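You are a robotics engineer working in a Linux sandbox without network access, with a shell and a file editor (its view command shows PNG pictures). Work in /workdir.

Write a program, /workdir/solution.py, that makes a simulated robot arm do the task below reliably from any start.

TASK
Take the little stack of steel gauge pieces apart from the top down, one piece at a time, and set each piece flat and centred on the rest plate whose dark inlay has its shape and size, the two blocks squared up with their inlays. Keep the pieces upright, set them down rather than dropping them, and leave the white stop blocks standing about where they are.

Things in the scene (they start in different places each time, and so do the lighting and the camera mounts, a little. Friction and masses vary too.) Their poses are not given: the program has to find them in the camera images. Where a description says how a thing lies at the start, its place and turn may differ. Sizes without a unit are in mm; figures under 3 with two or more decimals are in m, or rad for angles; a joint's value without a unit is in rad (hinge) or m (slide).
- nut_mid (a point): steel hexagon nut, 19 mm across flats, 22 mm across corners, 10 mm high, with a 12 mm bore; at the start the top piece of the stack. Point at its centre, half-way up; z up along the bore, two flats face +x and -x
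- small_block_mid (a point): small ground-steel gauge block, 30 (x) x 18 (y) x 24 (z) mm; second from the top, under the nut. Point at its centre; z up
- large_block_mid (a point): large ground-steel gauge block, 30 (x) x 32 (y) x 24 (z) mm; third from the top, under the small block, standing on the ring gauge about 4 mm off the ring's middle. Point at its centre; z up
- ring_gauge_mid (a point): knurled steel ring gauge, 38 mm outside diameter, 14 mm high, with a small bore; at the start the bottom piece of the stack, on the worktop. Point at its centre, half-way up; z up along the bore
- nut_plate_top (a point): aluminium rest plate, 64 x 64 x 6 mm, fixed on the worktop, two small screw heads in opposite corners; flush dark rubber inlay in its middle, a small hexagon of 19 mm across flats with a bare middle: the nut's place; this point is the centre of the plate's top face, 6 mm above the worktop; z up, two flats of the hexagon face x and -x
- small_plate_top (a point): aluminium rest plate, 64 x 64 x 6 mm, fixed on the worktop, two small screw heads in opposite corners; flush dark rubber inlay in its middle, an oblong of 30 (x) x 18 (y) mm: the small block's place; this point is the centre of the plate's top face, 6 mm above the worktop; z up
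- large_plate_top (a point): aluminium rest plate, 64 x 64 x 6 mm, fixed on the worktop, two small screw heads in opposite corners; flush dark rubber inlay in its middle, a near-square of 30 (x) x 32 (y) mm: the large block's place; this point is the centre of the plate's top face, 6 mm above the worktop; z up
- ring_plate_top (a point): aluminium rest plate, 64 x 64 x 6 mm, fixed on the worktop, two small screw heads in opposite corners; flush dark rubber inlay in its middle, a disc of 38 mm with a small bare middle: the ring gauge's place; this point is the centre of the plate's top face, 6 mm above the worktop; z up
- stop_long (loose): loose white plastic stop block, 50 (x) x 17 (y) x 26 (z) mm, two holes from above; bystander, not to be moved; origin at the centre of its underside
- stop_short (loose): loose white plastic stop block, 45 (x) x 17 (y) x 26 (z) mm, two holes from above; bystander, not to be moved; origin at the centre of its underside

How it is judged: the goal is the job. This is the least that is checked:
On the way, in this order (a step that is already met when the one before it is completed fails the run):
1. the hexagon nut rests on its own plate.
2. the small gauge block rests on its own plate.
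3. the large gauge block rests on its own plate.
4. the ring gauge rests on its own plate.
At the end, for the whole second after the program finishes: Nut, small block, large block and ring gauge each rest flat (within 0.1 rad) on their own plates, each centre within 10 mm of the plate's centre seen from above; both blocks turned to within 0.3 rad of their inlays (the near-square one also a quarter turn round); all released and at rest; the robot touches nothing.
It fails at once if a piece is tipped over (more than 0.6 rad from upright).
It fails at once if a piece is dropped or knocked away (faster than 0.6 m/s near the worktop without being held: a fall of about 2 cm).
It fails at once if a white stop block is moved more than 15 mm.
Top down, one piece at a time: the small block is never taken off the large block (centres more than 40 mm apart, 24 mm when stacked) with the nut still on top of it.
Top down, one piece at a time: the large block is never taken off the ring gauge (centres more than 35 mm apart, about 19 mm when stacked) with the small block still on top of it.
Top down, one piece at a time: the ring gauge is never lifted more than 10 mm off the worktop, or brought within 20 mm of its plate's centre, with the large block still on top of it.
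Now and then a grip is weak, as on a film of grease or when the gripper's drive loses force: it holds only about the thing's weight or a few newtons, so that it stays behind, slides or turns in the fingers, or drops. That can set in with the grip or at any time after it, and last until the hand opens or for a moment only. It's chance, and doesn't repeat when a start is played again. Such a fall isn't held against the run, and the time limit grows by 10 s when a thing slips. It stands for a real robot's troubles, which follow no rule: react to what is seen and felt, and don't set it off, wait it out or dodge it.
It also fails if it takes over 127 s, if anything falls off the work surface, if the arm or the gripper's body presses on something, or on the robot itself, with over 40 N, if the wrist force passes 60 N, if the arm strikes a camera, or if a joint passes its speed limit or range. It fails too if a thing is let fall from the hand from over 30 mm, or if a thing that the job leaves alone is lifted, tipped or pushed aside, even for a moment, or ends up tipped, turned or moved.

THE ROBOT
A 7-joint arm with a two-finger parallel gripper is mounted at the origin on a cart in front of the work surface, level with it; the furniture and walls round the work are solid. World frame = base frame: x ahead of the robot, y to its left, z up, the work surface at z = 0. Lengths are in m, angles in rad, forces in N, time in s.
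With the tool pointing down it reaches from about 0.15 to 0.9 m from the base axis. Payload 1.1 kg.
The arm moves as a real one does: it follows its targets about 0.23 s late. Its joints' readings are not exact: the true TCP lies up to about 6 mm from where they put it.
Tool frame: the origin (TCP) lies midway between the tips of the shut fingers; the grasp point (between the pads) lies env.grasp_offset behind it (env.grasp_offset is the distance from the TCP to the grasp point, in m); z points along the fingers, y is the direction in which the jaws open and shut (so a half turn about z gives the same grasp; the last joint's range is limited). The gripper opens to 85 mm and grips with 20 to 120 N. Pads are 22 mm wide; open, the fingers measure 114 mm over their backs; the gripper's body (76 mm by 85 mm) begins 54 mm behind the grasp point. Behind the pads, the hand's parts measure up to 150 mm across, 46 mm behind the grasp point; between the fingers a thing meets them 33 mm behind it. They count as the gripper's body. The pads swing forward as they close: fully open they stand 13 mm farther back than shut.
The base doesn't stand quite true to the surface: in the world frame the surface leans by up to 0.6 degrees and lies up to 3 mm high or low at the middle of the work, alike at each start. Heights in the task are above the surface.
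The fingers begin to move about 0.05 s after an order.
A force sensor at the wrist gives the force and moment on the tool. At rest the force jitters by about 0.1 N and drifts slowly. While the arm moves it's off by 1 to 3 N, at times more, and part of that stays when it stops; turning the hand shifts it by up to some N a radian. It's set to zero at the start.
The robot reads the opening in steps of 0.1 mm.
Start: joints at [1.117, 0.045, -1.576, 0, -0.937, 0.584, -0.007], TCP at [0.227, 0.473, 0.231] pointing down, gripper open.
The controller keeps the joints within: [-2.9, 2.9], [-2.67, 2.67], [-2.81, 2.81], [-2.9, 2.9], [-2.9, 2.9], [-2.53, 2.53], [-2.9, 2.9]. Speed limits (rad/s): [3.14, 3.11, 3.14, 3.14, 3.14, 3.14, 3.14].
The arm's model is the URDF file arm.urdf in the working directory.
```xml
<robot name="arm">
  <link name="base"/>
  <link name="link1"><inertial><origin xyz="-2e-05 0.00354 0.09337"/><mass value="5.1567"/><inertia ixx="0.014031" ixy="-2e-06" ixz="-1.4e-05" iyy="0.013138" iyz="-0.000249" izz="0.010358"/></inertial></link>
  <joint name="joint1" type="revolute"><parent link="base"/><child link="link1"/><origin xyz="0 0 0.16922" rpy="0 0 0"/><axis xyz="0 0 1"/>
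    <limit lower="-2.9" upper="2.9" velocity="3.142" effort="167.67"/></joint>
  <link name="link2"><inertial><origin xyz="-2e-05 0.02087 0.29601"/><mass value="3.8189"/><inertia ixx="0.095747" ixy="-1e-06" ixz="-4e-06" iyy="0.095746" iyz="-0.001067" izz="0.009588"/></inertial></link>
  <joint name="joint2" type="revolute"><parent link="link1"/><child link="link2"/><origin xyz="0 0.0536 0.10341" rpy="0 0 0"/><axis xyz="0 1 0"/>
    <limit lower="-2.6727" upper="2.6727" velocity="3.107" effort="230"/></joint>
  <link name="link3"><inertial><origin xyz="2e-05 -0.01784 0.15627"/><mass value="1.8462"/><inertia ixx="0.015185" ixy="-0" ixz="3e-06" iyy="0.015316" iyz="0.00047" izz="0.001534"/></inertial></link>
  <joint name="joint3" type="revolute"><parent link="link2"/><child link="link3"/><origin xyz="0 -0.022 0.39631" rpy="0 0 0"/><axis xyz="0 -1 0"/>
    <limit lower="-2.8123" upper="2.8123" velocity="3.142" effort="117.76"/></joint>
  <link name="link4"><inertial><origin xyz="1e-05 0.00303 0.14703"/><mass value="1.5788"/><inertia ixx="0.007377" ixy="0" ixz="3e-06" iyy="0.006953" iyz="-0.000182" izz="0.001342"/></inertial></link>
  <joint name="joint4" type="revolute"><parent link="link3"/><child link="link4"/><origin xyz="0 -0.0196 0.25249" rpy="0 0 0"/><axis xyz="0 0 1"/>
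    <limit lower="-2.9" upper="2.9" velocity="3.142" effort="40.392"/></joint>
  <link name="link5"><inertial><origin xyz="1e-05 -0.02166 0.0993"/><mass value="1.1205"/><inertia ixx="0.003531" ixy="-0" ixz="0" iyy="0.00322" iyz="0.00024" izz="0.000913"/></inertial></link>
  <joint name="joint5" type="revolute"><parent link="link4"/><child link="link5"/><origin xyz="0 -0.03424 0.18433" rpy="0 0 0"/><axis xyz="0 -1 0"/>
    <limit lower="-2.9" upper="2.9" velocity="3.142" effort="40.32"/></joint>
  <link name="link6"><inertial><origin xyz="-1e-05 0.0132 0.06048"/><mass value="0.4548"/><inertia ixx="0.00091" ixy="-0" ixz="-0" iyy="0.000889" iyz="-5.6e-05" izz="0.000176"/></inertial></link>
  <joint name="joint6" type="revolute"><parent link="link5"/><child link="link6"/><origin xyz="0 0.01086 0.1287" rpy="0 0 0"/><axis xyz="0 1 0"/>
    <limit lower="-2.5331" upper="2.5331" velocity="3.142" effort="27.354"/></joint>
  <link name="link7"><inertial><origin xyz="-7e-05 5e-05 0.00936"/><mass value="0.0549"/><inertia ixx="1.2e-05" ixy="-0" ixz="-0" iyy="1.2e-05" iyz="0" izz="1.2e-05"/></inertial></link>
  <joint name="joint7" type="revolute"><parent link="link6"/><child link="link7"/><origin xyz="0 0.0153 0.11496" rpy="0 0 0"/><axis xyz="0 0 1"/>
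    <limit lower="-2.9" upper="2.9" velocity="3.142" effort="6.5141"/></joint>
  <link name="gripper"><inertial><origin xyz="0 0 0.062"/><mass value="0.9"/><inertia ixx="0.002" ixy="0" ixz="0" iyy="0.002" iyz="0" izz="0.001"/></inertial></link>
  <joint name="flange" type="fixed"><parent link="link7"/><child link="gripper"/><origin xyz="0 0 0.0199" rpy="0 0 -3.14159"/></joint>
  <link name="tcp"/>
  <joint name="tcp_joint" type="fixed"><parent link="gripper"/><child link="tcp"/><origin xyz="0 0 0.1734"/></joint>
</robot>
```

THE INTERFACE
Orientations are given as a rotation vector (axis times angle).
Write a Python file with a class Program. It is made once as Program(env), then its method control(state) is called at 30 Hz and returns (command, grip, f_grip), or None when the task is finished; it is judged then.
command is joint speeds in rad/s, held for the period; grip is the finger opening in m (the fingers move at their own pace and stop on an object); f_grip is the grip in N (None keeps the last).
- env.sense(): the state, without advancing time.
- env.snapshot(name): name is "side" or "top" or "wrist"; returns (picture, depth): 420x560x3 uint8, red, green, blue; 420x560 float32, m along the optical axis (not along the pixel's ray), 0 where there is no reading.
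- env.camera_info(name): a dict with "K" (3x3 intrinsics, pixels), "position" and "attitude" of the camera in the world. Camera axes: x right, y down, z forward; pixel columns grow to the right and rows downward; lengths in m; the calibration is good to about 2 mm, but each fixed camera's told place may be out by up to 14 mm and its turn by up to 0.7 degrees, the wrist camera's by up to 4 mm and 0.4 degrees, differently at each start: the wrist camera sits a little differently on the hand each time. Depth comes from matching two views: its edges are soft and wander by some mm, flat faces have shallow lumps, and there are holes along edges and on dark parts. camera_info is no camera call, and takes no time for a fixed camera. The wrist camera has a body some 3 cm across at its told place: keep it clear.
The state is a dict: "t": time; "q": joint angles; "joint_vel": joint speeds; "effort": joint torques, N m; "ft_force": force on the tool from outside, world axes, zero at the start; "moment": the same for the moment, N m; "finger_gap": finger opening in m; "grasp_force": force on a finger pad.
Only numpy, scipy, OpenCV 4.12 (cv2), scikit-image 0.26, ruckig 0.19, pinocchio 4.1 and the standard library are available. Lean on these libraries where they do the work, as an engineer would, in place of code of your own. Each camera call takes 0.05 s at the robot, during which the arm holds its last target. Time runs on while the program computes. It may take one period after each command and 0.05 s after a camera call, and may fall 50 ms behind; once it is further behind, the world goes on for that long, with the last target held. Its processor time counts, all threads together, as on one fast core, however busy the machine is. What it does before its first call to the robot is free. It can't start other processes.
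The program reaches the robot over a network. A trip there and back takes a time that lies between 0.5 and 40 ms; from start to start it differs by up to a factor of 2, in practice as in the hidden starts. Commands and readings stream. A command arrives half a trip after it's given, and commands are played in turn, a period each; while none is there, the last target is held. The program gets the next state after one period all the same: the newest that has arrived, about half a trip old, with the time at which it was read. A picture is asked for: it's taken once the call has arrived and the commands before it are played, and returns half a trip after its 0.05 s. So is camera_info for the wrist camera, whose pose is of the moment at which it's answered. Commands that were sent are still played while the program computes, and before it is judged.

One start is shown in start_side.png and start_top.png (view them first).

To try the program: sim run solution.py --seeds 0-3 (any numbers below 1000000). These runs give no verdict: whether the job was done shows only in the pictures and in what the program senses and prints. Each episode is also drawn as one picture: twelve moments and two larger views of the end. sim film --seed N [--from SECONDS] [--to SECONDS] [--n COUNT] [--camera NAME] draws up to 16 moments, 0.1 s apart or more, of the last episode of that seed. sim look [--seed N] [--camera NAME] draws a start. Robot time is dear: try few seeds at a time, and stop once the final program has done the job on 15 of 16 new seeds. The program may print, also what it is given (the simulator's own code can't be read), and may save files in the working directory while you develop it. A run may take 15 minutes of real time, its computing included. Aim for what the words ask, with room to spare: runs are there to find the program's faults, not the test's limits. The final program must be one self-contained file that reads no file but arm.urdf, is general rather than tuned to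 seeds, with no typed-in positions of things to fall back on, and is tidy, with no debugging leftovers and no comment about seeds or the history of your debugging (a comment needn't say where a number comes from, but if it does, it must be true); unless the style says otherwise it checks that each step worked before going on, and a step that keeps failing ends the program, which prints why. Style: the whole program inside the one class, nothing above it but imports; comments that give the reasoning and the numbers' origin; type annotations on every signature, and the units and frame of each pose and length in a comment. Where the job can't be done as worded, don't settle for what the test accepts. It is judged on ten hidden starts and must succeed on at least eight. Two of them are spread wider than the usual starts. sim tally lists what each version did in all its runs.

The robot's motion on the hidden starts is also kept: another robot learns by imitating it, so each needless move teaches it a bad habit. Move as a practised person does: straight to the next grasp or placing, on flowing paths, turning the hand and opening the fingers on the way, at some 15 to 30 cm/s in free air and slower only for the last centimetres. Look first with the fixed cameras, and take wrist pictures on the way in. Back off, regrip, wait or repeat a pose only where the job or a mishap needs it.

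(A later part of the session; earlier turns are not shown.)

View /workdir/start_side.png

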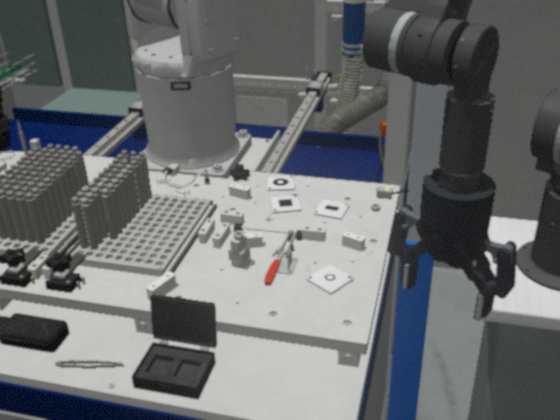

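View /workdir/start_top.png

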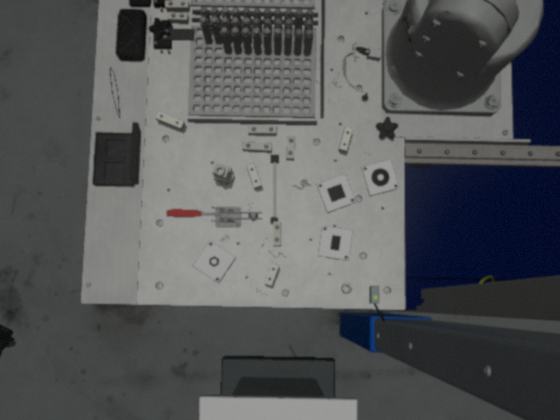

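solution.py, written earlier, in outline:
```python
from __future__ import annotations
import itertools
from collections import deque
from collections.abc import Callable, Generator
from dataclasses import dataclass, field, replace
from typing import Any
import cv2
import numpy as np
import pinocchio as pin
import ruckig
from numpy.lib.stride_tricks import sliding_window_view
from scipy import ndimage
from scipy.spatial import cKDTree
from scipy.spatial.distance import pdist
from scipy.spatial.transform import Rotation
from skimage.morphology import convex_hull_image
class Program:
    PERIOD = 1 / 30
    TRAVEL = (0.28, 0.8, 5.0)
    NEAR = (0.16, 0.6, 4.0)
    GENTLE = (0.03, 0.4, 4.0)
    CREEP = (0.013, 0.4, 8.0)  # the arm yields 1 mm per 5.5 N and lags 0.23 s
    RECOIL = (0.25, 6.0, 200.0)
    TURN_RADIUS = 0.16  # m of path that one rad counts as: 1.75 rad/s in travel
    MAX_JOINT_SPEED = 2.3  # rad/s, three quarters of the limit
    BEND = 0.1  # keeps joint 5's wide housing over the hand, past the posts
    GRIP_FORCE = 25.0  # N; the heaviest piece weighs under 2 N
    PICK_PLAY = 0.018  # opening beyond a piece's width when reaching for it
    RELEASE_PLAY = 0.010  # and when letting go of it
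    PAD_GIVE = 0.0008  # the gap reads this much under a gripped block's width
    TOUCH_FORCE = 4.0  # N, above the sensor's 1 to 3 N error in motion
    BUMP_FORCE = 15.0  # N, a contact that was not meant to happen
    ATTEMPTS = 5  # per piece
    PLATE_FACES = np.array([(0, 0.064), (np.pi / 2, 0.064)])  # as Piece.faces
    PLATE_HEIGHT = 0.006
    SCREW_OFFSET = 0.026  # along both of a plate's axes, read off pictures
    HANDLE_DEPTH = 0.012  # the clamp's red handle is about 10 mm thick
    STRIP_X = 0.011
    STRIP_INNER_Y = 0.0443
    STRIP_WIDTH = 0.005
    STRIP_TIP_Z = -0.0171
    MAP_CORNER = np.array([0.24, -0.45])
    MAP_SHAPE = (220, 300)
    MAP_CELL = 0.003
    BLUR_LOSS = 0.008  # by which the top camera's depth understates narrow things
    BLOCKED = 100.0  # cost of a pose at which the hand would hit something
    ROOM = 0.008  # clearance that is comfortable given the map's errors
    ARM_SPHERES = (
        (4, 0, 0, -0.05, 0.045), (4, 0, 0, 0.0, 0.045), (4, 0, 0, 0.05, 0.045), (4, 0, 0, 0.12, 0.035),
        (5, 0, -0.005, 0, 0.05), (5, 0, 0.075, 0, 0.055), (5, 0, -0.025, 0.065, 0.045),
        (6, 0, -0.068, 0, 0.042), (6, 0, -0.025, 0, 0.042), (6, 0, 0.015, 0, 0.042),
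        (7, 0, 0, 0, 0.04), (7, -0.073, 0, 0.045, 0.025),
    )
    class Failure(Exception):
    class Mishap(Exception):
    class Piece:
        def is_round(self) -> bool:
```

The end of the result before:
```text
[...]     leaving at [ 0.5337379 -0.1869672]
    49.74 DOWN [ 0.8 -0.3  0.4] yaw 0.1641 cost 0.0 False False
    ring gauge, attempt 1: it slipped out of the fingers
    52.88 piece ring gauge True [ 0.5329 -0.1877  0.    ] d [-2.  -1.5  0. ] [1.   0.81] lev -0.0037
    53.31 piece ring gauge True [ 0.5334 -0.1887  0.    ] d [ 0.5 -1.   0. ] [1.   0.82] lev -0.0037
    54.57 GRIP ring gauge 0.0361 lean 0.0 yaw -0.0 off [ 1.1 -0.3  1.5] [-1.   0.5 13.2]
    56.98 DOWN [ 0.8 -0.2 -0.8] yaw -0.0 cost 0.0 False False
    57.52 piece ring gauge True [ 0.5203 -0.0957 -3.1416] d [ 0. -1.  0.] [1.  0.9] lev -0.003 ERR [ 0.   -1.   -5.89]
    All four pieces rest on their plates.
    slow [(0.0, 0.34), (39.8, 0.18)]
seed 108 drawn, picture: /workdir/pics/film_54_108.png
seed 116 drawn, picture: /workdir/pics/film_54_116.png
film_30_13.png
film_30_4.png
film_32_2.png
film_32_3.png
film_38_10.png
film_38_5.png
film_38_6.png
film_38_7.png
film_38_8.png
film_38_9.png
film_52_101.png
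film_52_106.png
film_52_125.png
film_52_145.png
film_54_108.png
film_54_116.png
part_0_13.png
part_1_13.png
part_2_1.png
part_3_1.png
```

```bash
cd /workdir && sed -n 1301,1500p solution.py; cat rec.py; cat show.py
```

```bash
cd /workdir && sim film --seed 108 --from 5 --to 14 --n 16
```

```text
        middle += (np.percentile(along, [3, 97]).mean() - along.mean()) * np.array([np.cos(best_tip), np.sin(best_tip)])
        # A piece tipped by less than 0.15 rad settles flat as it is set down.
        tip = best_tip if abs(best_tip) > 0.15 else 0.0
        if not tip and np.abs(middle).max() < 0.003:
            return hold
        print(f"{piece.name}: moved in the fingers by {np.linalg.norm(middle) * 1000:.0f} mm and {tip:.2f} rad")
        # The TCP as the piece sees it, once the hand leans back by `tip`.
        from_top = np.array([hold.ahead, hold.above - piece.tall]) - middle
        ahead, above = from_top @ [[np.cos(tip), -np.sin(tip)], [np.sin(tip), np.cos(tip)]] + [0, piece.tall]
        lean = hold.lean - tip
        return replace(hold, lean=lean, ahead=ahead, above=max(above, 0.001 + 0.011 * abs(np.sin(lean))))

    def search(self, view: View, piece: Piece, near: np.ndarray) -> bool:
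        """Looks for a lost piece among the things that the map does not have."""
        points = self.obstacles(near, 0.45, piece)
        known = np.fmax(self.to_map(points[:, :2], points[:, 2]), self.fine)
        known = cv2.dilate(np.nan_to_num(known), np.ones((3, 3)))
        heights = self.map_view(view)
        blobs, count = ndimage.label(cv2.dilate((heights - known > 0.006).astype(np.uint8), np.ones((2, 2))))
        supports = [0.0, self.PLATE_HEIGHT] + [other.base + other.tall for other in self.pieces if other is not piece]
        fits = []
        for blob in (blobs == label for label in range(1, count + 1)):
            top = float(np.nanpercentile(heights[blob], 80))
            if 15 < blob.sum() < 400 and piece.tall - 0.003 < top < 0.08:
                middle = self.MAP_CORNER + self.MAP_CELL * np.argwhere(blob).mean(axis=0)
                base = min(supports, key=lambda support: abs(top - piece.tall - support))
                if abs(top - piece.tall - base) > 0.004:
                    base = top - piece.tall  # on something else, such as a stop block
                guess = replace(piece, spot=np.r_[middle, 0], base=base)
                agreement = self.locate_piece(view, guess, 0.012)
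                if agreement:  # of look-alikes, such as a spare nut, the nearest
                    fits.append((agreement - 4 * np.linalg.norm(middle - near), guess))
        if fits:
            found = max(fits, key=lambda fit: fit[0])[1]
            piece.spot, piece.base, piece.level, piece.seen = found.spot, found.base, found.level, True
        return bool(fits)

    # ------------------------------------------------ fixed cameras' tasks

    def survey(self) -> None:
        """Finds the worktop, the obstacles, the stack and the plates."""
        view = self.fixed_view("top")
        known = ~np.isnan(view.height)
        heights = self.to_map(view.points[known, :2], view.height[known])
        heights = heights[tuple(ndimage.distance_transform_edt(np.isnan(heights), return_indices=True)[1])]
        heights = cv2.medianBlur(heights, 3)
        flats = ndimage.label(ndimage.binary_opening(np.abs(heights) < 0.012, iterations=2))[0]
        worktop = convex_hull_image(flats == np.bincount(flats[flats > 0]).argmax())

        self.top_camera = view.camera[:3, 3]
        tall = view.points[::2, ::2][view.height[::2, ::2] > 0.085]
        # The arm itself is in the picture, near the line from base to hand.
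        side = np.array([-self.target[1], self.target[0]]) / np.linalg.norm(self.target[:2])
        self.tall_points = cKDTree(tall[np.abs(tall[:, :2] @ side) > 0.16])

        # The handle is placed by its colour, which is sharper than its depth.
        red = view.red & (np.linalg.norm(view.points[..., :2], axis=2) < 0.9) & (view.height > 0)
        red = view.red & (cv2.dilate(red.astype(np.uint8), np.ones((9, 9))) > 0)
        handle = np.zeros(self.MAP_SHAPE, bool)
        if red.any():
            pixels = np.argwhere(red)[:, ::-1]
            rays = np.c_[pixels, np.ones(len(pixels))] @ np.linalg.inv(view.intrinsics).T @ view.camera[:3, :3].T
            self.handle_rays = rays / -rays[:, 2:]
            self.handle_height = float(np.nanpercentile(view.height[red], 90)) + self.BLUR_LOSS
            handle = ~np.isnan(self.to_map(self.handle_points()[:, :2], self.handle_points()[:, 2]))

        stack = self.find_stack(np.where(ndimage.binary_dilation(handle, iterations=2), 0, heights), worktop)
        heights[ndimage.binary_dilation(handle, iterations=7)] = 0  # with its blur
        self.stack_seen[:] = stack
        for piece in self.pieces:
            piece.spot = np.r_[stack, 0]
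        self.find_plates(view, worktop, heights)
        # Lumps in the top camera's depth reach 10 mm, and more on the plates.
        heights[self.cells_near(stack, 0.033) | (heights < 0.011)] = -self.BLUR_LOSS
        for piece in self.pieces:
            heights[self.cells_near(piece.rough_plate[:2], 0.04) & (heights < 0.02)] = -self.BLUR_LOSS
        self.rough = heights + self.BLUR_LOSS

    def find_stack(self, heights: np.ndarray, worktop: np.ndarray) -> np.ndarray:
        """xy of the one narrow heap that is as tall as the stack."""
        radius = np.linalg.norm(self.grid(0.03, self.MAP_CELL), axis=2)
        # The stack's profile, as blurred as the top camera has it.
        heap = np.interp(radius, [0.004, 0.013, 0.024], [0.066, 0.048, 0]).astype(np.float32)
        padded = np.pad(np.clip(heights, 0, 0.12), len(heap) // 2)
        misfit = np.sqrt(cv2.matchTemplate(padded, heap, cv2.TM_SQDIFF) / (heap ** 2).sum())
        # The clamp is a similar heap, but only some 45 mm tall.
        misfit += 20 * np.maximum(0.055 - ndimage.maximum_filter(heights, 5), 0)
        misfit[~(worktop & self.cells_near(np.zeros(2), 0.85))] = np.inf  # in easy reach
        if misfit.min() > 0.65:
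            raise self.Failure("the top camera does not show the stack")
        return self.MAP_CORNER + self.MAP_CELL * np.array(np.unravel_index(misfit.argmin(), misfit.shape))

    def find_plates(self, top: View, worktop: np.ndarray, heights: np.ndarray) -> None:
        """Finds the plates from above, and from the side where the handle hides one."""
        allowed = ndimage.binary_erosion(worktop, iterations=8) & (np.abs(ndimage.uniform_filter(heights, 7)) < 0.016)
        cells = self.MAP_CORNER + self.MAP_CELL * np.moveaxis(np.indices(self.MAP_SHAPE), 0, 2)
        # Candidates are the darkest blobs, and the ground behind the handle.
        grey, shown = self.flatten(top, cells)
        blobs = cv2.GaussianBlur(self.ink(grey, 0.046 / self.MAP_CELL) * shown, (0, 0), 3.0)
        # The nut's thin inlay is lost at that scale; it has a filter of its own.
        radius = np.linalg.norm(self.grid(0.018, self.MAP_CELL), axis=2)
        loop = np.exp(-((radius - 0.008) / 0.003) ** 2)
        rings = cv2.filter2D(self.ink(grey, 0.027 / self.MAP_CELL) * shown, -1, (loop - loop.mean()) / loop.sum())
        places = []
        for layer in (blobs, rings):
            peaks = (layer == ndimage.maximum_filter(layer, 11)) & (layer > 0.05) & allowed
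            places += list(cells[peaks][np.argsort(-layer[peaks])[:14]])
        places = [place for index, place in enumerate(places)
                  if all(np.abs(place - other).max() > 0.007 for other in places[:index])]
        behind = self.top_camera[:2] + self.handle_rays[:, :2] * self.top_camera[2]
        places += list(0.02 * np.unique(np.rint(behind / 0.02), axis=0))
        fits = np.array([self.match_plates(top, place, 0.012) for place in places])  # place, piece, fit
        flat = ndimage.map_coordinates(allowed, np.moveaxis((fits[..., :2] - self.MAP_CORNER) / self.MAP_CELL, 2, 0), order=0)
        fits[..., 3] *= flat

        doubtful = np.flatnonzero(fits[..., 4].min(axis=1) < 0.95)
        sure = np.where(fits[..., 4] >= 0.95, fits[..., 3], 0)
        marks = [fits[sure[:, index].argmax(), index] for index in range(len(self.pieces))]
        if min(mark[3] * (mark[4] >= 0.95) for mark in marks) < 0.85:
            side = self.fixed_view("side")
            # The clearest plates tie the side camera to the top one.
            clearest = np.argsort(-sure.max(axis=0))[:2]
            ties = [self.match_plates(side, marks[index][:2], 0.04)[index] for index in clearest]
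            shift = np.average([tie[:2] - marks[index][:2] for tie, index in zip(ties, clearest)], axis=0,
                               weights=[max(tie[3], 0.1) ** 8 for tie in ties])  # one may be hidden from there
            for index in doubtful:
                beside = self.match_plates(side, places[index] + shift, 0.016)
                beside[:, :2] -= shift
                fits[index, :, :3] = np.where(fits[index, :, 4:] > 0.5, fits[index, :, :3], beside[:, :3])
                share = 0.6 * fits[index, :, 4]
                fits[index, :, 3] = share * fits[index, :, 3] + (1 - share) * beside[:, 3]
        else:
            fits[..., 3] = sure

        # One plate to a place: the best sum over each plate's best few places.
        shortlists = [fits[np.argsort(-fits[:, index, 3])[:5], index] for index in range(len(self.pieces))]
        choices = [np.array(choice) for choice in itertools.product(*shortlists)]
        choices = [choice for choice in choices if pdist(choice[:, :2]).min() > 0.055]
        best = max(choices, key=lambda choice: choice[:, 3].sum(), default=np.zeros((4, 5)))
        for piece, fit in zip(self.pieces, best):
            if fit[3] < 0.5:
                raise self.Failure(f"the fixed cameras do not show the {piece.name}'s plate")
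            piece.rough_plate = fit[:3]

    def flatten(self, view: View, xy: np.ndarray) -> tuple[np.ndarray, np.ndarray]:
        """Grey values on a grid at plate height, and 1 where the handle lets them show."""
        hidden = cv2.dilate(view.red.astype(np.uint8), np.ones((5, 5)))
        shown = (self.rectify(view, hidden, xy, self.PLATE_HEIGHT) < 0.5).astype(np.float32)
        return np.nan_to_num(self.rectify(view, view.grey, xy, self.PLATE_HEIGHT)), shown

    @staticmethod
    def ink(grey: np.ndarray, cells: float) -> np.ndarray:
        """Darkness (0 to 1) of marks under `cells` wide; broader shadows drop out."""
        kernel = cv2.getStructuringElement(cv2.MORPH_ELLIPSE, (int(cells) | 1, int(cells) | 1))
        return 1 - (grey + 1) / (cv2.morphologyEx(grey, cv2.MORPH_CLOSE, kernel) + 1)

    def match_plates(self, view: View, place: np.ndarray, reach: float) -> np.ndarray:
        """Each plate's best fit within `reach` of the xy `place`.

        Rows are (x, y, yaw, score up to 1, share of the inlay in view). The
        score is a correlation coefficient over the part of the plate in view.
        """
        offsets = self.grid(reach, 0.002).reshape(-1, 2)
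        grey, clear = self.flatten(view, place + self.grid(0.042 + reach, 0.002))

        def windows(layer: np.ndarray) -> np.ndarray:  # offset, pixel
            return sliding_window_view(layer * clear, self.grid(0.042, 0.002).shape[:2]).reshape(len(offsets), -1)

        shown, dots = windows(clear), windows(self.ink(grey, 7))
        plate, heads = (self.pieces[0].stencils[name] for name in ("plate", "screws"))  # pixel, yaw
        count = shown @ plate + 1e-3
        # Both screw heads, if in view, tell a plate from other dark things.
        screwed = np.min([(dots @ head + 0.2) / (shown @ head ** 2 + 1) for head in heads], axis=0)
        rows = []
        for piece in self.pieces:
            ink = windows(self.ink(grey, (piece.faces[:, 1].min() + 0.008) / 0.002))
            inlay = piece.stencils["inlay"]
            stencil = (inlay + 0.7 * heads.sum(axis=0)) * plate
            mean, drawn = ink @ plate / count, shown @ stencil
            spread = np.maximum(ink ** 2 @ plate - count * mean ** 2, 1e-3)
            power = shown @ stencil ** 2 - drawn ** 2 / count + 0.3
            overlap = ink @ stencil - mean * drawn
            # The rubber takes most of the light; faint look-alikes score less.
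            darkness = np.clip(overlap / power / 0.4, 0, 1)
            scores = overlap / np.sqrt(spread * power) * darkness * np.clip(0.7 + 1.5 * screwed, 0, 1)
            at, turn = np.unravel_index(scores.argmax(), scores.shape)
            rows.append([*(place + offsets[at]), turn * np.pi / inlay.shape[1], scores[at, turn],
                         shown[at] @ inlay[:, turn] / inlay[:, turn].sum()])
        return np.array(rows)

import pickle, time
class Program(Base):
    def __init__(s, env):
        super().__init__(env); s.log=[]; s.shots=[]; s.slow=[]
        snap=env.snapshot
        class E:
            sense=env.sense; camera_info=env.camera_info
            def snapshot(n):
                b=env.sense(); r=snap(n); s.shots.append(dict(name=n,pic=r,b=b,a=env.sense(),held=s.held_width,info=env.camera_info(n) if len(s.shots)<1 or n!='wrist' else None)); return r
        s.env=E; s.ns=s.nl=0; k=int(env.camera_info('top')['position'][0]*1e5); s.fh=open(f'data/r{k}.pkl','wb'); print('file',k)
    def P(s,*a): print(f"{s.state['t']:.2f}",*[np.round(x,4) if isinstance(x,(np.ndarray,float)) else x for x in a])
    def match(s,*a):
        r=super().match(*a)
        if not s.last_fit or r[1]*r[2]>s.last_fit[0]*s.last_fit[1]: s.last_fit=r[1:]
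        return r
    def locate_piece(s,view,piece,reach,least_visible=.5):
        old=piece.spot.copy(); s.last_fit=None; r=super().locate_piece(view,piece,reach,least_visible)
        s.shots[-1].setdefault('loc',[]).append((piece.name,piece.spot.copy(),piece.base+piece.tall,r,old))
        s.P('piece',piece.name,bool(r),piece.spot,'d',((piece.spot-old)*[1e3,1e3,1]).round(2),np.round(s.last_fit,2),'lev',piece.level, *(['ERR',((piece.spot-piece.plate)*[1e3,1e3,1]).round(2)] if piece.plate is not None and piece.base<.01 and piece.base>0 else [])); return r
    def locate_plate(s,view,piece):
        old=s.plate_spot(piece).copy(); s.last_fit=None; r=super().locate_plate(view,piece)
        if r: s.shots[-1].setdefault('loc',[]).append((piece.name,piece.plate.copy(),.006,r,old))
        if r or (s.last_fit and s.last_fit[0]>.4 and s.last_fit[1]<.6): s.P(' plate',piece.name,r,'d',((s.plate_spot(piece)-old)*[1e3,1e3,1]).round(2),np.round(s.last_fit,2),'lev',piece.plate_level)
        return r
    def grip(s,piece,hold):
        r=yield from super().grip(piece,hold); s.P('GRIP',piece.name,s.held_width,'lean',r.lean,'yaw',float(s.target[3]),'off',((s.tcp()-s.target[:3])*1e3).round(1),s.force_change().round(1)); return r
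    def set_down(s,place):
        yield from super().set_down(place); s.P('DOWN',((s.tcp()-place.pose[:3])*1e3).round(1),'yaw',float(place.pose[3]),'cost',round(float(place.cost),2),place.loaded_slides,place.empty_slides)
    def wrist_view(s):
        v=super().wrist_view(); s.shots[-1].update(cam=v.camera,K=v.intrinsics,plane=v.plane); return v
    def flush(s):
        for x in s.shots[s.ns:]: pickle.dump(('shot',x),s.fh)
        pickle.dump(('log',s.log[s.nl:],s.mount),s.fh); s.ns=len(s.shots); s.nl=len(s.log); s.fh.flush()
    def control(s,st):
        t=time.process_time()
        try: c=super().control(st)
        except Exception:
            import traceback; print(traceback.format_exc()); c=None
        t=time.process_time()-t
        if t>.08: s.slow.append((round(st['t'],1),round(t,2)))
        s.log.append((st,s.target.copy(),s.opening,t))
        if c is None or len(s.log)%15==0: s.flush()
        if c is None: print('slow',s.slow)
        return c
from dev import *
import sys
shots,log,mount=load(sys.argv[1]);a,b=float(sys.argv[2]),float(sys.argv[3]);o=[]
for s in shots:
    if 'cam' in s and a<s['b']['t']<b:
        im,dep=s['pic'];P=cloud(dep,s['K'],s['cam']);h=P[...,2]-P[...,:2]@s['plane'][:2]-s['plane'][2]
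        im=im[...,::-1].copy()
        for n,spot,top,r,old in s.get('loc',[]):
            w=np.r_[spot[:2],top+s['plane']@np.r_[spot[:2],1]];q=(w-s['cam'][:3,3])@s['cam'][:3,:3];u=s['K']@q/q[2]
            cv2.circle(im,(int(u[0]),int(u[1])),2,(0,255,0) if r else (0,0,255),-1)
        cv2.putText(im,f"{s['b']['t']:.2f}",(5,20),0,.7,(0,255,255),2);print(s['b']['t'],s['a']['t'],s['plane'])
        o.append(np.hstack([im,col(h,-.01,.08,dep==0)]))
o=o[:6]
if len(o)%2:o.append(o[0]*0)
cv2.imwrite('pics/a.png',np.vstack([np.hstack(o[i:i+2]) for i in range(0,len(o),2)]))
```

```text
picture: /workdir/pics/part_4_108.png
```

View /workdir/pics/part_4_108.png

```bash
cd /workdir && python show.py 34144 8 28
```

View /workdir/pics/a.png

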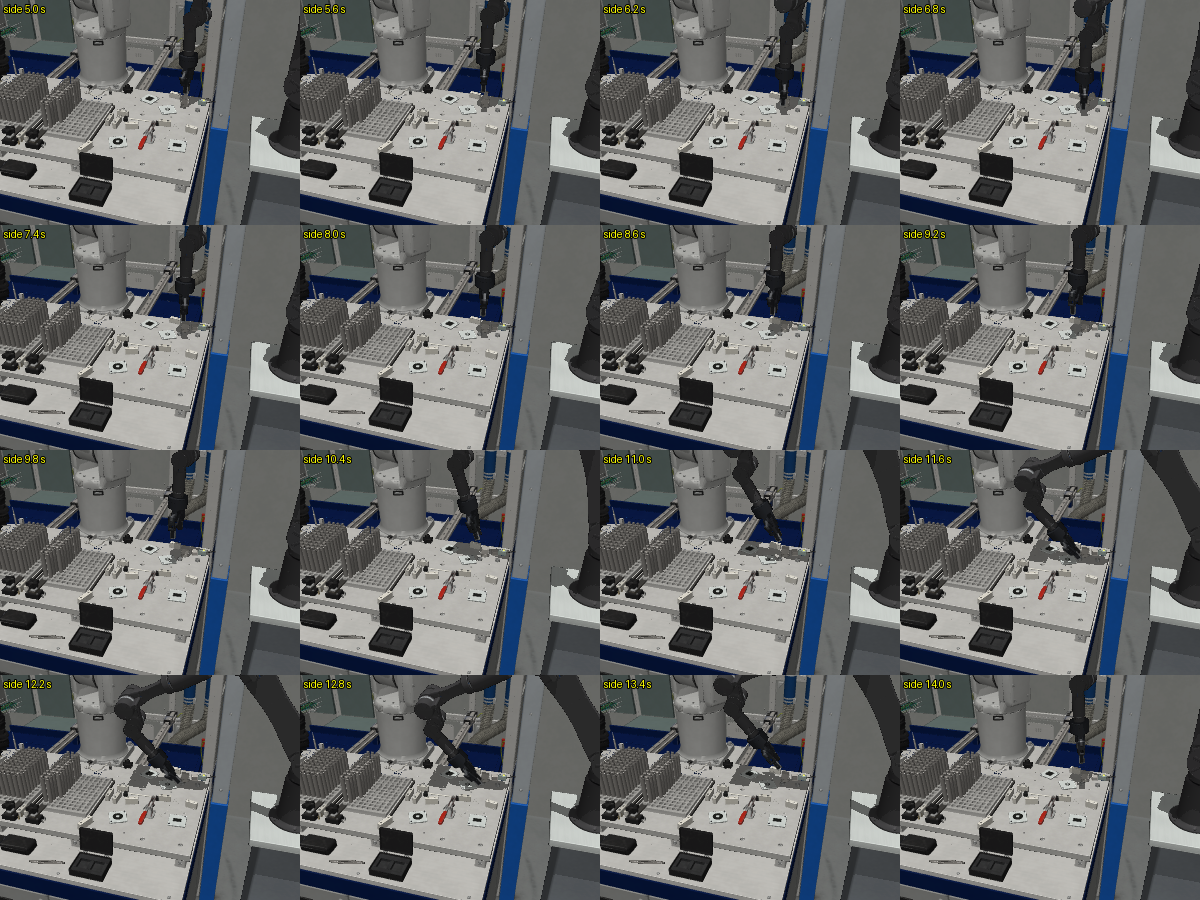

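```text
9.1417 9.1917 [-0.0013  0.0034 -0.002 ]
10.2167 10.275 [ 0.0072  0.0019 -0.0062]
13.8583 13.9083 [-0.0003  0.0017 -0.0031]
15.3667 15.4167 [ 0.0008  0.0067 -0.0017]
19.1167 19.1667 [-0.0005  0.004  -0.0019]
19.1667 19.2167 [-0.0009  0.004  -0.0018]
21.6167 21.675 [-0.0018  0.0039 -0.0015]
23.575 23.625 [-0.0019  0.0039 -0.0016]
24.3583 24.4083 [-0.0017  0.0042 -0.0017]
24.975 25.025 [-0.0017  0.0037 -0.0017]
26.0917 26.1417 [-0.0013  0.0039 -0.0018]
27.6583 27.7083 [-0.0011  0.0041 -0.0032]
```

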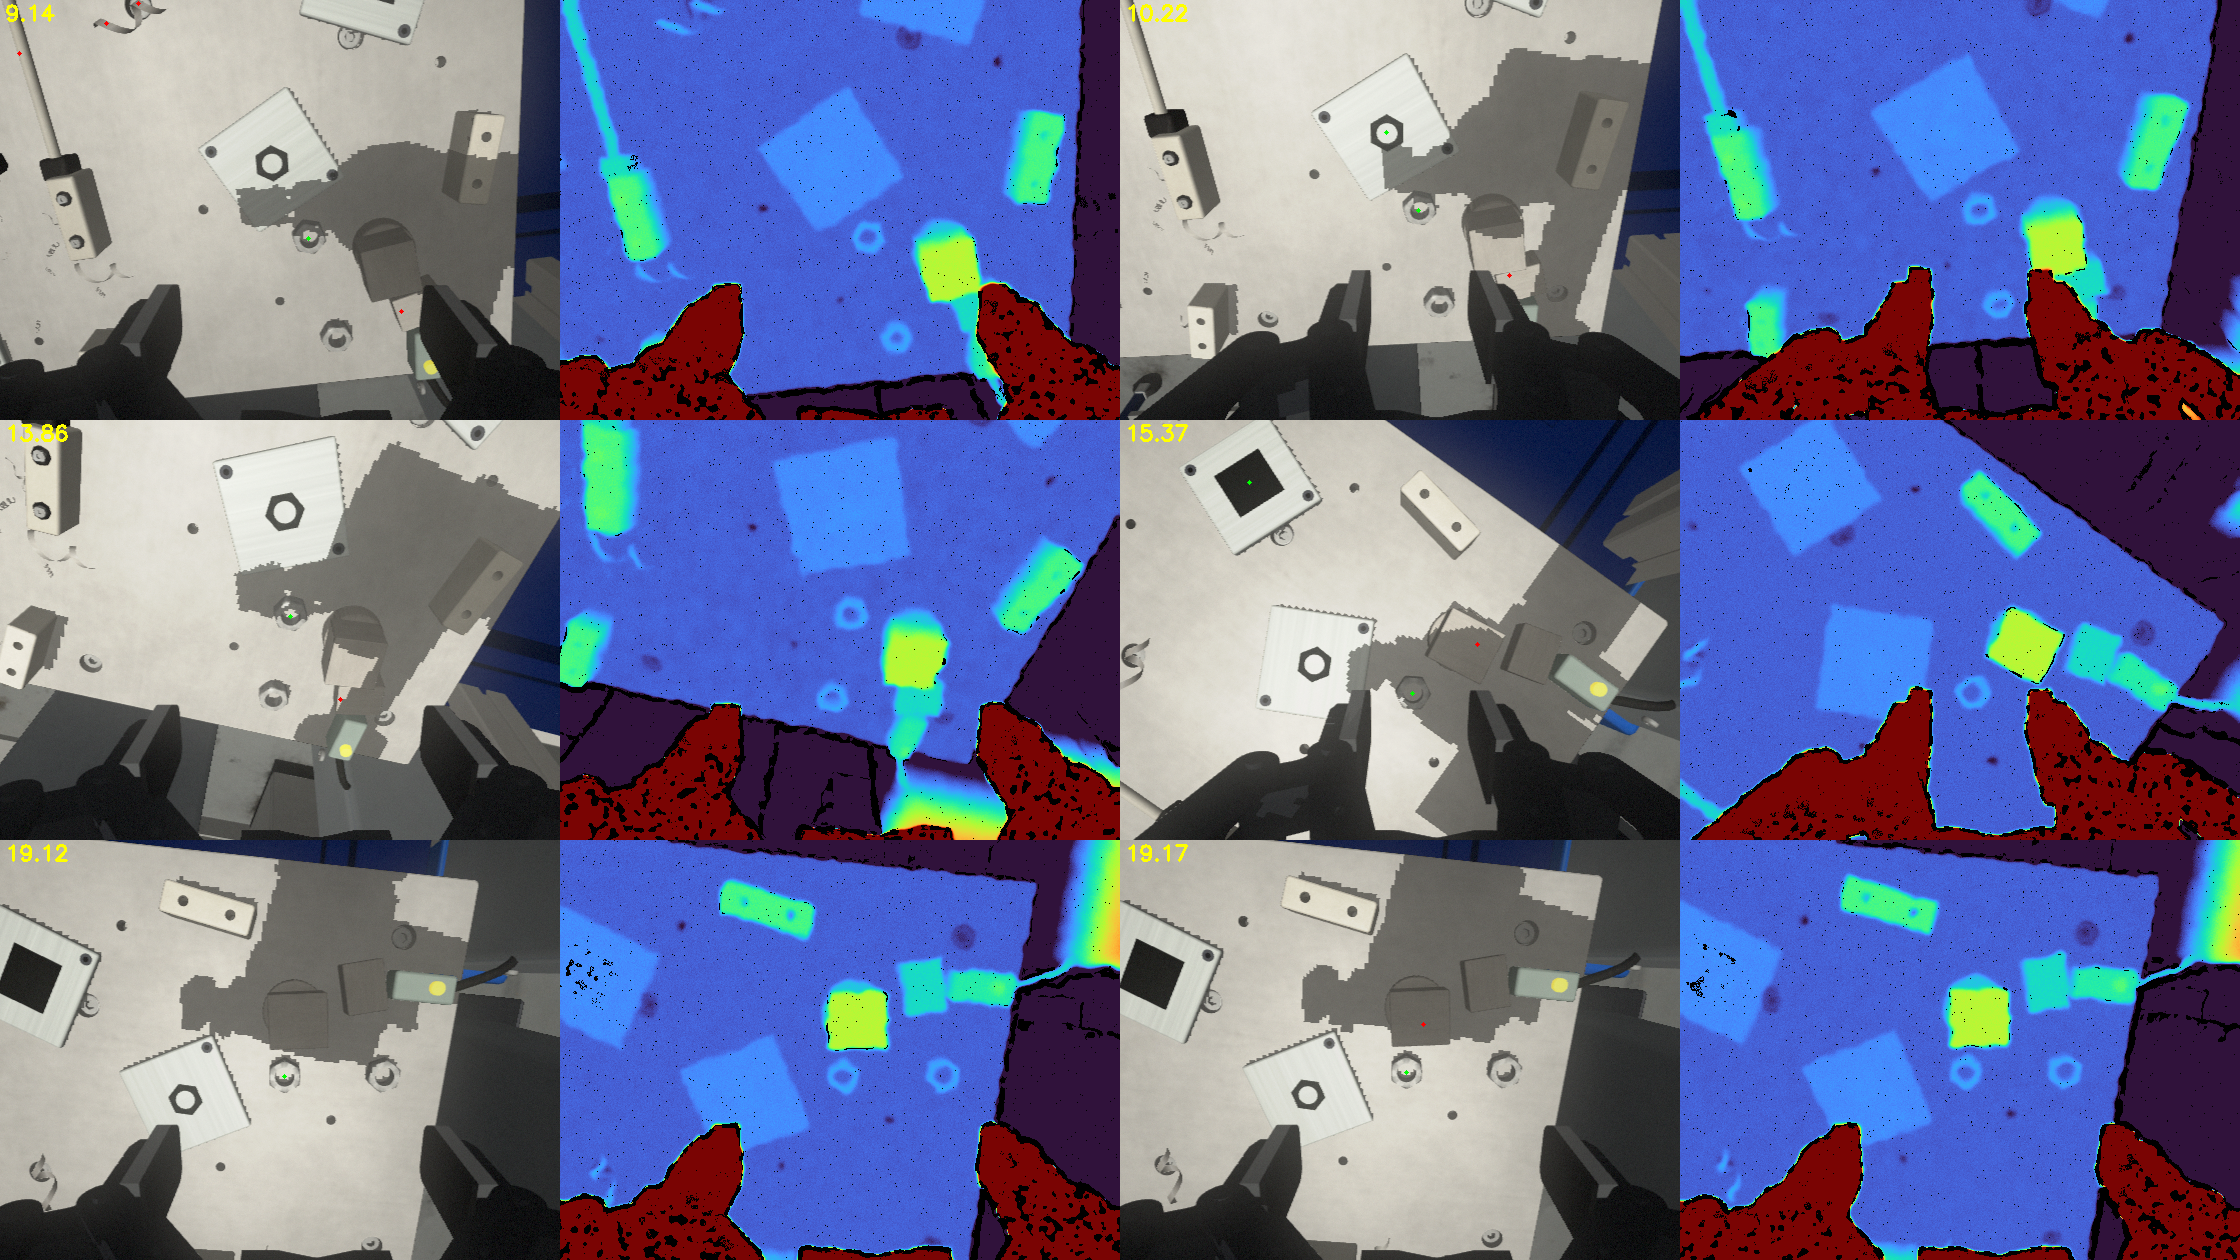

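```bash
cd /workdir && cat dev.py | head -40; cat > /tmp/l.py <<'E'
import sys; sys.path.insert(0,'/workdir')
from dev import *
from solution import Program
import glob,os
p=Program(None)
shots,log,mount=load('34144')
for st,tg,op,_ in log:
    t=st['t']
    if 11.4<t<12.9 or 16.3<t<17.8: print(f"{t:.2f}",(tg*[1e3,1e3,1e3,1,1,1]).round(2),(p.tool_at(st['q'])[:3,3]*1e3).round(1),round(op*1e3,1),round(st['finger_gap']*1e3,1),np.round(st['ft_force'],1),round(st['grasp_force'],1))
for f in sorted(glob.glob('data/r*.pkl'),key=os.path.getmtime):
    try: shots,log,mount=load(f[6:-4])
    except Exception as e: continue
    o=[];prev=1
    for i,(st,tg,op,_) in enumerate(log):
        if op==0 and prev>0 and abs(tg[4])>.1: o.append((round(st['t'],1),round(float(tg[4]),2),[round(log[min(i+k,len(log)-1)][0]['finger_gap']*1e3,1) for k in (6,20,40)]))
        prev=op
    print(f,o)
E
python /tmp/l.py
```

```text
import pickle,cv2,glob,numpy as np, pinocchio as pin
from scipy.spatial.transform import Rotation as R
np.set_printoptions(precision=4,suppress=True,linewidth=160)
m=pin.buildModelFromUrdf('arm.urdf');md=m.createData();fid=m.getFrameId('tcp')
def fk(q):
    pin.framesForwardKinematics(m,md,np.array(q,float));return md.oMf[fid].homogeneous.copy()
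def T(ci):
    t=np.eye(4);t[:3,:3]=R.from_rotvec(ci['attitude']).as_matrix();t[:3,3]=ci['position'];return t
def cloud(dep,K,t):
    v,u=np.mgrid[:420,:560]
    return np.stack([(u-K[0,2])/K[0,0]*dep,(v-K[1,2])/K[0,0]*dep,dep],-1)@t[:3,:3].T+t[:3,3]
def col(z,lo,hi,bad=None):
    h=cv2.applyColorMap(np.clip((z-lo)/(hi-lo)*255,0,255).astype('uint8'),cv2.COLORMAP_TURBO)
    if bad is not None: h[bad]=0
    return h
def load(k):
    f=open(f'data/r{k}.pkl','rb');shots=[];log=[]
    while True:
        try:x=pickle.load(f)
        except EOFError:break
        if x[0]=='shot':shots.append(x[1])
        else: log+=x[1];mount=x[2]
    return shots,log,mount
11.43 [ 446.89 -124.38    6.37    0.26   -0.7     0.7 ] [ 451.3 -124.7   33.9] 37.0 36.9 [ 1.4 -0.2 -1.8] 0.0
11.46 [ 446.89 -124.38    5.99    0.26   -0.7     0.7 ] [ 450.8 -124.7   29.1] 37.0 36.9 [ 0.8  0.3 -0.5] 0.0
11.49 [ 446.89 -124.38    5.87    0.26   -0.7     0.7 ] [ 450.3 -124.7   24.7] 37.0 36.9 [-0.7  0.9 -0.5] 0.0
11.53 [ 446.89 -124.38    5.86    0.26   -0.7     0.7 ] [ 449.7 -124.7   21. ] 37.0 36.9 [ 0.5 -0.9 -0.6] 0.0
11.56 [ 446.89 -124.38    5.86    0.26   -0.7     0.7 ] [ 449.2 -124.7   17.9] 37.0 36.9 [ 0.9  0.2 -1.3] 0.0
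11.59 [ 446.89 -124.38    5.86    0.26   -0.7     0.7 ] [ 448.8 -124.8   15.3] 37.0 36.9 [ 0.8 -0.9 -0.5] 0.0
11.62 [ 446.89 -124.38    5.86    0.26   -0.7     0.7 ] [ 448.5 -124.8   13.3] 37.0 36.9 [ 0.8 -0.8 -0.7] 0.0
11.66 [ 446.89 -124.38    5.86    0.26   -0.7     0.7 ] [ 448.3 -124.8   11.8] 37.0 36.9 [ 0.9 -0.7 -0.6] 0.0
11.69 [ 446.89 -124.38    5.86    0.26   -0.7     0.7 ] [ 448.2 -124.8   10.6] 24.0 36.9 [ 0.9 -0.6 -0.5] 0.0
11.72 [ 446.89 -124.38    5.86    0.26   -0.7     0.7 ] [ 448.2 -124.8    9.8] 24.0 36.9 [ 0.8  0.2 -0.4] 0.0
11.76 [ 446.89 -124.38    5.86    0.26   -0.7     0.7 ] [ 448.2 -124.8    9.1] 24.0 35.6 [ 0.7 -0.3 -0.4] 0.0
11.79 [ 446.89 -124.38    5.86    0.26   -0.7     0.7 ] [ 448.2 -124.7    8.6] 24.0 31.1 [ 0.6 -0.2 -0.2] 0.0
11.82 [ 446.89 -124.38    5.86    0.26   -0.7     0.7 ] [ 448.2 -124.7    8.2] 22.0 26.1 [ 0.7 -0.2 -0.2] 0.0
11.86 [ 446.89 -124.38    5.86    0.26   -0.7     0.7 ] [ 448.2 -124.7    7.9] 20.0 24.2 [ 0.1 -0.6 -0.3] 0.0
11.89 [ 446.89 -124.38    5.86    0.26   -0.7     0.7 ] [ 448.1 -124.7    7.7] 18.0 22.8 [ 0.2 -0.6  0.3] 0.0
11.93 [ 446.89 -124.38    5.86    0.26   -0.7     0.7 ] [ 448.1 -124.6    7.4] 16.0 20.9 [ 0.4 -0.5  0.2] 0.1
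11.96 [ 446.89 -124.38    5.86    0.26   -0.7     0.7 ] [ 448.  -124.6    7.3] 14.0 18.8 [ 0.2 -0.3 -0.2] 0.0
11.99 [ 446.89 -124.38    5.86    0.26   -0.7     0.7 ] [ 447.9 -124.6    7.1] 12.0 16.9 [ 0.6 -0.2  1.1] 4.3
12.03 [ 446.89 -124.38    5.86    0.26   -0.7     0.7 ] [ 447.7 -124.5    7.2] 0.0 15.0 [ 0.5 -0.2  2.2] 13.2
12.06 [ 446.89 -124.38    5.86    0.26   -0.7     0.7 ] [ 447.6 -124.5    7.3] 0.0 13.1 [ 5.7  0.2 12.4] 9.7
12.09 [ 446.89 -124.38    5.86    0.26   -0.7     0.7 ] [ 447.6 -124.5    7.2] 0.0 10.7 [-0.8  0.2 -0.1] 0.0
12.12 [ 446.89 -124.38    5.86    0.26   -0.7     0.7 ] [ 447.6 -124.5    7. ] 0.0 6.1 [ 0.4  0.  -0.2] 0.0
12.16 [ 446.89 -124.38    5.86    0.26   -0.7     0.7 ] [ 447.5 -124.5    6.9] 0.0 1.3 [ 0.5 -0.6 -0.3] 0.0
12.19 [ 446.89 -124.38    5.86    0.26   -0.7     0.7 ] [ 447.4 -124.5    6.8] 0.0 0.1 [ 0.2 -0.4 -0.4] 0.0
12.22 [ 447.2  -124.49    6.48    0.26   -0.7     0.7 ] [ 447.3 -124.5    6.7] 29.0 0.0 [ 0.  -0.5 -0.5] 0.0
12.26 [ 447.3  -124.52    6.69    0.26   -0.7     0.7 ] [ 447.3 -124.5    6.6] 29.0 0.0 [ 0.5 -0.4 -0.1] 0.0
12.29 [ 447.3  -124.52    6.69    0.26   -0.7     0.7 ] [ 447.2 -124.5    6.6] 29.0 1.5 [ 0.3 -0.6  0. ] 0.0
12.32 [ 447.3  -124.52    6.69    0.26   -0.7     0.7 ] [ 447.2 -124.5    6.6] 29.0 6.0 [ 0.6 -0.1 -0.2] 0.0
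12.36 [ 447.3  -124.52    6.69    0.26   -0.7     0.7 ] [ 447.2 -124.5    6.6] 29.0 10.8 [ 0.5 -0.2 -0. ] 0.0
12.39 [ 447.3  -124.52    6.69    0.26   -0.7     0.7 ] [ 447.2 -124.5    6.6] 29.0 15.8 [ 0.6 -0.3 -0.1] 0.0
12.43 [ 447.3  -124.52    6.69    0.26   -0.7     0.7 ] [ 447.2 -124.5    6.6] 29.0 20.7 [ 0.3 -0.6  0.1] 0.0
12.46 [ 447.3  -124.52    6.69    0.26   -0.7     0.7 ] [ 447.2 -124.5    6.6] 29.0 25.8 [ 0.2 -0.1 -0.1] 0.0
12.49 [ 447.3  -124.52    6.72    0.26   -0.7     0.7 ] [ 447.2 -124.5    6.6] 29.0 28.6 [ 0.6 -0.5  0. ] 0.0
12.53 [ 447.3  -124.52    6.94    0.26   -0.7     0.7 ] [ 447.2 -124.5    6.6] 29.0 28.9 [ 0.5 -0.5  0.1] 0.0
12.56 [ 447.3  -124.52    7.52    0.26   -0.7     0.7 ] [ 447.2 -124.5    6.6] 29.0 29.1 [ 0.4 -0.4 -0.1] 0.0
12.59 [ 447.3  -124.52    8.66    0.26   -0.7     0.7 ] [ 447.2 -124.5    6.6] 29.0 29.1 [ 0.3 -0.2 -0. ] 0.0
12.62 [ 447.3  -124.52   10.55    0.26   -0.7     0.7 ] [ 447.2 -124.5    6.6] 29.0 29.1 [ 0.5 -0.3 -0.1] 0.0
12.66 [ 447.3  -124.52   13.3     0.26   -0.7     0.7 ] [ 447.2 -124.5    6.6] 29.0 29.1 [ 0.4 -0.6 -0. ] 0.0
12.69 [ 447.3  -124.52   16.95    0.26   -0.7     0.7 ] [ 447.2 -124.5    6.6] 29.0 29.1 [ 0.5 -0.2 -0.1] 0.0
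12.72 [ 447.3  -124.52   21.48    0.26   -0.7     0.7 ] [ 446.9 -124.5    6.7] 29.0 29.1 [ 0.5 -0.3 -0.2] 0.0
12.76 [ 447.3  -124.52   26.86    0.26   -0.7     0.7 ] [ 446.3 -124.4    7. ] 29.0 29.1 [ 0.5 -0.6 -0.3] 0.0
12.79 [ 447.3  -124.52   32.91    0.26   -0.7     0.7 ] [ 445.4 -124.4    7.5] 29.0 29.1 [ 0.2 -0.4 -0.7] 0.0
12.82 [ 447.3  -124.52   39.45    0.26   -0.7     0.7 ] [ 444.7 -124.3    8.6] 29.0 29.1 [ 0.3 -0.5 -1.3] 0.0
12.86 [ 447.3  -124.52   46.3     0.26   -0.7     0.7 ] [ 444.3 -124.3   10.4] 29.0 29.1 [-0.5 -0.8 -1.8] 0.0
12.89 [ 447.3  -124.52   53.27    0.26   -0.7     0.7 ] [ 444.2 -124.2   13.2] 29.0 29.1 [ 0.2 -0.4 -1.5] 0.0
16.32 [ 439.36 -132.03    5.17   -1.47    0.45   -0.07] [ 440.5 -132.1   32.6] 37.0 36.9 [ 1.1 -1.1  1.2] 0.0
16.35 [ 439.36 -132.03    4.77   -1.47    0.45   -0.07] [ 440.3 -132.2   27.8] 37.0 36.9 [ 0.9 -0.6  1.2] 0.0
16.38 [ 439.36 -132.03    4.63   -1.47    0.45   -0.07] [ 440.1 -132.3   23.6] 37.0 36.9 [ 0.  -1.3 -0.1] 0.0
16.42 [ 439.36 -132.03    4.62   -1.47    0.45   -0.07] [ 440.  -132.4   19.9] 37.0 36.9 [ 0.7 -0.7 -1.4] 0.0
16.45 [ 439.36 -132.03    4.62   -1.47    0.45   -0.07] [ 439.9 -132.4   16.8] 37.0 36.9 [ 0.9 -0.8 -1. ] 0.0
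16.48 [ 439.36 -132.03    4.62   -1.47    0.45   -0.07] [ 439.8 -132.4   14.2] 37.0 36.9 [ 0.9 -0.4 -0.1] 0.0
16.52 [ 439.36 -132.03    4.62   -1.47    0.45   -0.07] [ 439.8 -132.4   12.2] 37.0 36.9 [ 0.2 -0.5  0.2] 0.0
16.55 [ 439.36 -132.03    4.62   -1.47    0.45   -0.07] [ 439.8 -132.3   10.6] 37.0 36.9 [-0.1 -0.8  0.1] 0.0
16.58 [ 439.36 -132.03    4.62   -1.47    0.45   -0.07] [ 439.9 -132.2    9.4] 24.0 36.9 [ 0.1 -1.4 -0.2] 0.0
16.62 [ 439.36 -132.03    4.62   -1.47    0.45   -0.07] [ 440.  -132.1    8.5] 24.0 36.9 [ 0.3 -0.7 -0.3] 0.0
16.65 [ 439.36 -132.03    4.62   -1.47    0.45   -0.07] [ 440.2 -132.1    7.8] 24.0 35.6 [ 0.1 -1.1 -0.4] 0.0
16.68 [ 439.36 -132.03    4.62   -1.47    0.45   -0.07] [ 440.3 -132.     7.3] 24.0 31.1 [-0.1 -0.9  0.1] 0.0
16.72 [ 439.36 -132.03    4.62   -1.47    0.45   -0.07] [ 440.3 -132.     7. ] 22.0 26.1 [ 0.  -1.   0.2] 0.0
16.75 [ 439.36 -132.03    4.62   -1.47    0.45   -0.07] [ 440.4 -132.     6.7] 20.0 24.2 [-0.1 -0.9  0.4] 0.0
16.78 [ 439.36 -132.03    4.62   -1.47    0.45   -0.07] [ 440.4 -131.9    6.4] 18.0 22.8 [-0.2 -0.9  0.4] 0.0
16.82 [ 439.36 -132.03    4.62   -1.47    0.45   -0.07] [ 440.4 -131.9    6.2] 16.0 20.9 [-0.3 -0.9  0.3] 0.0
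16.85 [ 439.36 -132.03    4.62   -1.47    0.45   -0.07] [ 440.4 -131.9    6. ] 14.0 18.8 [-0.  -0.8  0.6] 0.4
16.88 [ 439.36 -132.03    4.62   -1.47    0.45   -0.07] [ 440.5 -132.     6.1] 12.0 17.4 [-1.1  0.1  7.7] 25.6
16.92 [ 439.36 -132.03    4.62   -1.47    0.45   -0.07] [ 440.5 -132.1    6.1] 0.0 17.2 [-0.7 -0.2  4.4] 24.3
16.95 [ 439.36 -132.03    4.65   -1.47    0.45   -0.07] [ 440.6 -132.2    6.1] 0.0 17.2 [-0.4 -0.1  4.4] 24.4
16.98 [ 439.36 -132.03    4.86   -1.47    0.45   -0.07] [ 440.6 -132.2    6.1] 0.0 17.2 [-0.8  0.   6.5] 24.6
17.02 [ 439.36 -132.03    5.45   -1.47    0.45   -0.07] [ 440.6 -132.2    6.1] 0.0 17.2 [-0.6  0.3  7.3] 24.7
17.05 [ 439.36 -132.03    6.59   -1.47    0.45   -0.07] [ 440.6 -132.1    5.9] 0.0 17.2 [-0.7 -0.7  2. ] 25.3
17.08 [ 439.36 -132.03    8.47   -1.47    0.45   -0.07] [ 440.6 -132.1    5.8] 0.0 17.2 [ 0.1 -0.8  2.3] 25.7
17.12 [ 439.36 -132.03   11.23   -1.47    0.45   -0.07] [ 440.6 -132.1    5.8] 0.0 18.4 [-0.2 -0.5  0.1] 7.8
17.15 [ 439.36 -132.03   14.87   -1.47    0.45   -0.07] [ 440.5 -132.1    5.7] 0.0 18.7 [ 0.1 -0.8  0. ] 3.9
17.18 [ 439.36 -132.03   19.41   -1.47    0.45   -0.07] [ 440.5 -132.1    5.8] 0.0 18.8 [-0.1 -0.6  0.1] 0.8
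17.22 [ 439.36 -132.03   24.76   -1.47    0.45   -0.07] [ 440.5 -132.1    5.8] 0.0 19.0 [ 0.4 -0.8  0.1] 0.6
17.25 [ 439.36 -132.03   30.77   -1.47    0.45   -0.07] [ 440.  -132.3    5.9] 0.0 19.0 [ 0.4 -1.3 -0.9] 0.3
17.28 [ 439.36 -132.03   37.24   -1.47    0.45   -0.07] [ 438.8 -132.8    6.7] 0.0 19.0 [ 0.  -0.8 -0.8] 0.2
17.32 [ 439.36 -132.03   43.99   -1.47    0.45   -0.07] [ 437.2 -133.2    8.2] 0.0 18.8 [ 0.2 -1.4 -0.1] 0.2
17.35 [ 439.36 -132.03   50.83   -1.47    0.45   -0.07] [ 436.1 -133.2   10.7] 0.0 18.4 [ 0.3 -0.9 -0.8] 0.0
17.38 [ 439.36 -132.03   57.58   -1.47    0.45   -0.07] [ 435.8 -133.1   14.2] 0.0 15.6 [ 0.7 -0.3 -1.7] 0.0
17.42 [ 439.25 -132.06   56.35   -1.47    0.45   -0.07] [ 436.  -132.9   18.7] 0.0 10.4 [ 0.3 -0.7 -0.5] 0.0
17.45 [ 438.7  -132.21   49.9    -1.47    0.45   -0.07] [ 436.7 -132.8   24. ] 0.0 5.0 [ 0.7 -0.1 -0.7] 0.0
17.48 [ 437.99 -132.4    41.6    -1.47    0.45   -0.07] [ 437.6 -132.6   29.8] 0.0 0.7 [ 1.   0.1 -0.2] 0.0
17.52 [ 437.28 -132.59   33.3    -1.47    0.45   -0.07] [ 438.6 -132.5   35.3] 0.0 0.0 [ 1.1 -1.   1.7] 0.0
17.55 [ 436.58 -132.78   25.04   -1.47    0.45   -0.07] [ 439.8 -132.3   39.9] 29.0 0.0 [ 0.8 -0.8  2.5] 0.0
17.58 [ 436.1  -132.91   19.43   -1.47    0.45   -0.07] [ 440.9 -132.1   42.7] 29.0 0.0 [ 1.  -0.4  1.9] 0.0
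17.62 [ 436.04 -132.92   18.73   -1.47    0.45   -0.07] [ 441.4 -132.    43.6] 29.0 1.5 [ 0.5 -0.6  0.8] 0.0
17.65 [ 436.04 -132.92   18.73   -1.47    0.45   -0.07] [ 441.5 -131.9   43.3] 29.0 6.0 [-0.3 -0.7  1.2] 0.0
17.68 [ 436.04 -132.92   18.73   -1.47    0.45   -0.07] [ 442.  -131.3   41.5] 29.0 10.8 [ 0.1 -1.8  1. ] 0.0
17.72 [ 436.04 -132.92   18.73   -1.47    0.45   -0.07] [ 442.1 -130.7   38.5] 29.0 15.8 [ 0.3 -1.4 -0.4] 0.0
17.75 [ 436.04 -132.92   18.73   -1.47    0.45   -0.07] [ 441.4 -130.5   35.1] 29.0 20.7 [-0.1 -0.9  0.6] 0.0
17.78 [ 436.04 -132.92   18.73   -1.47    0.45   -0.07] [ 440.3 -130.7   31.7] 29.0 25.8 [-0.9 -0.6  0.3] 0.0
data/r35417.pkl []
data/r36432.pkl []
data/r35797.pkl [(17.1, -0.45, [31.4, 31.4, 31.4])]
data/r35862.pkl []
data/r36188.pkl []
data/r34758.pkl []
data/r35347.pkl []
data/r33928.pkl []
data/r33502.pkl []
data/r33371.pkl []
data/r33769.pkl []
data/r34826.pkl []
data/r32312.pkl []
data/r33474.pkl [(4.3, -0.7, [16.5, 16.5, 16.5])]
data/r35991.pkl [(11.2, -0.7, [17.8, 4.5, 40.0]), (15.4, -0.7, [17.2, 17.2, 17.2])]
data/r34004.pkl [(10.5, -0.45, [17.4, 17.4, 17.4])]
data/r34144.pkl [(12.0, -0.7, [0.0, 29.1, 59.6]), (16.9, 0.45, [18.4, 0.0, 29.1])]
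data/r36080.pkl [(42.0, -0.7, [31.4, 31.4, 31.4])]
```

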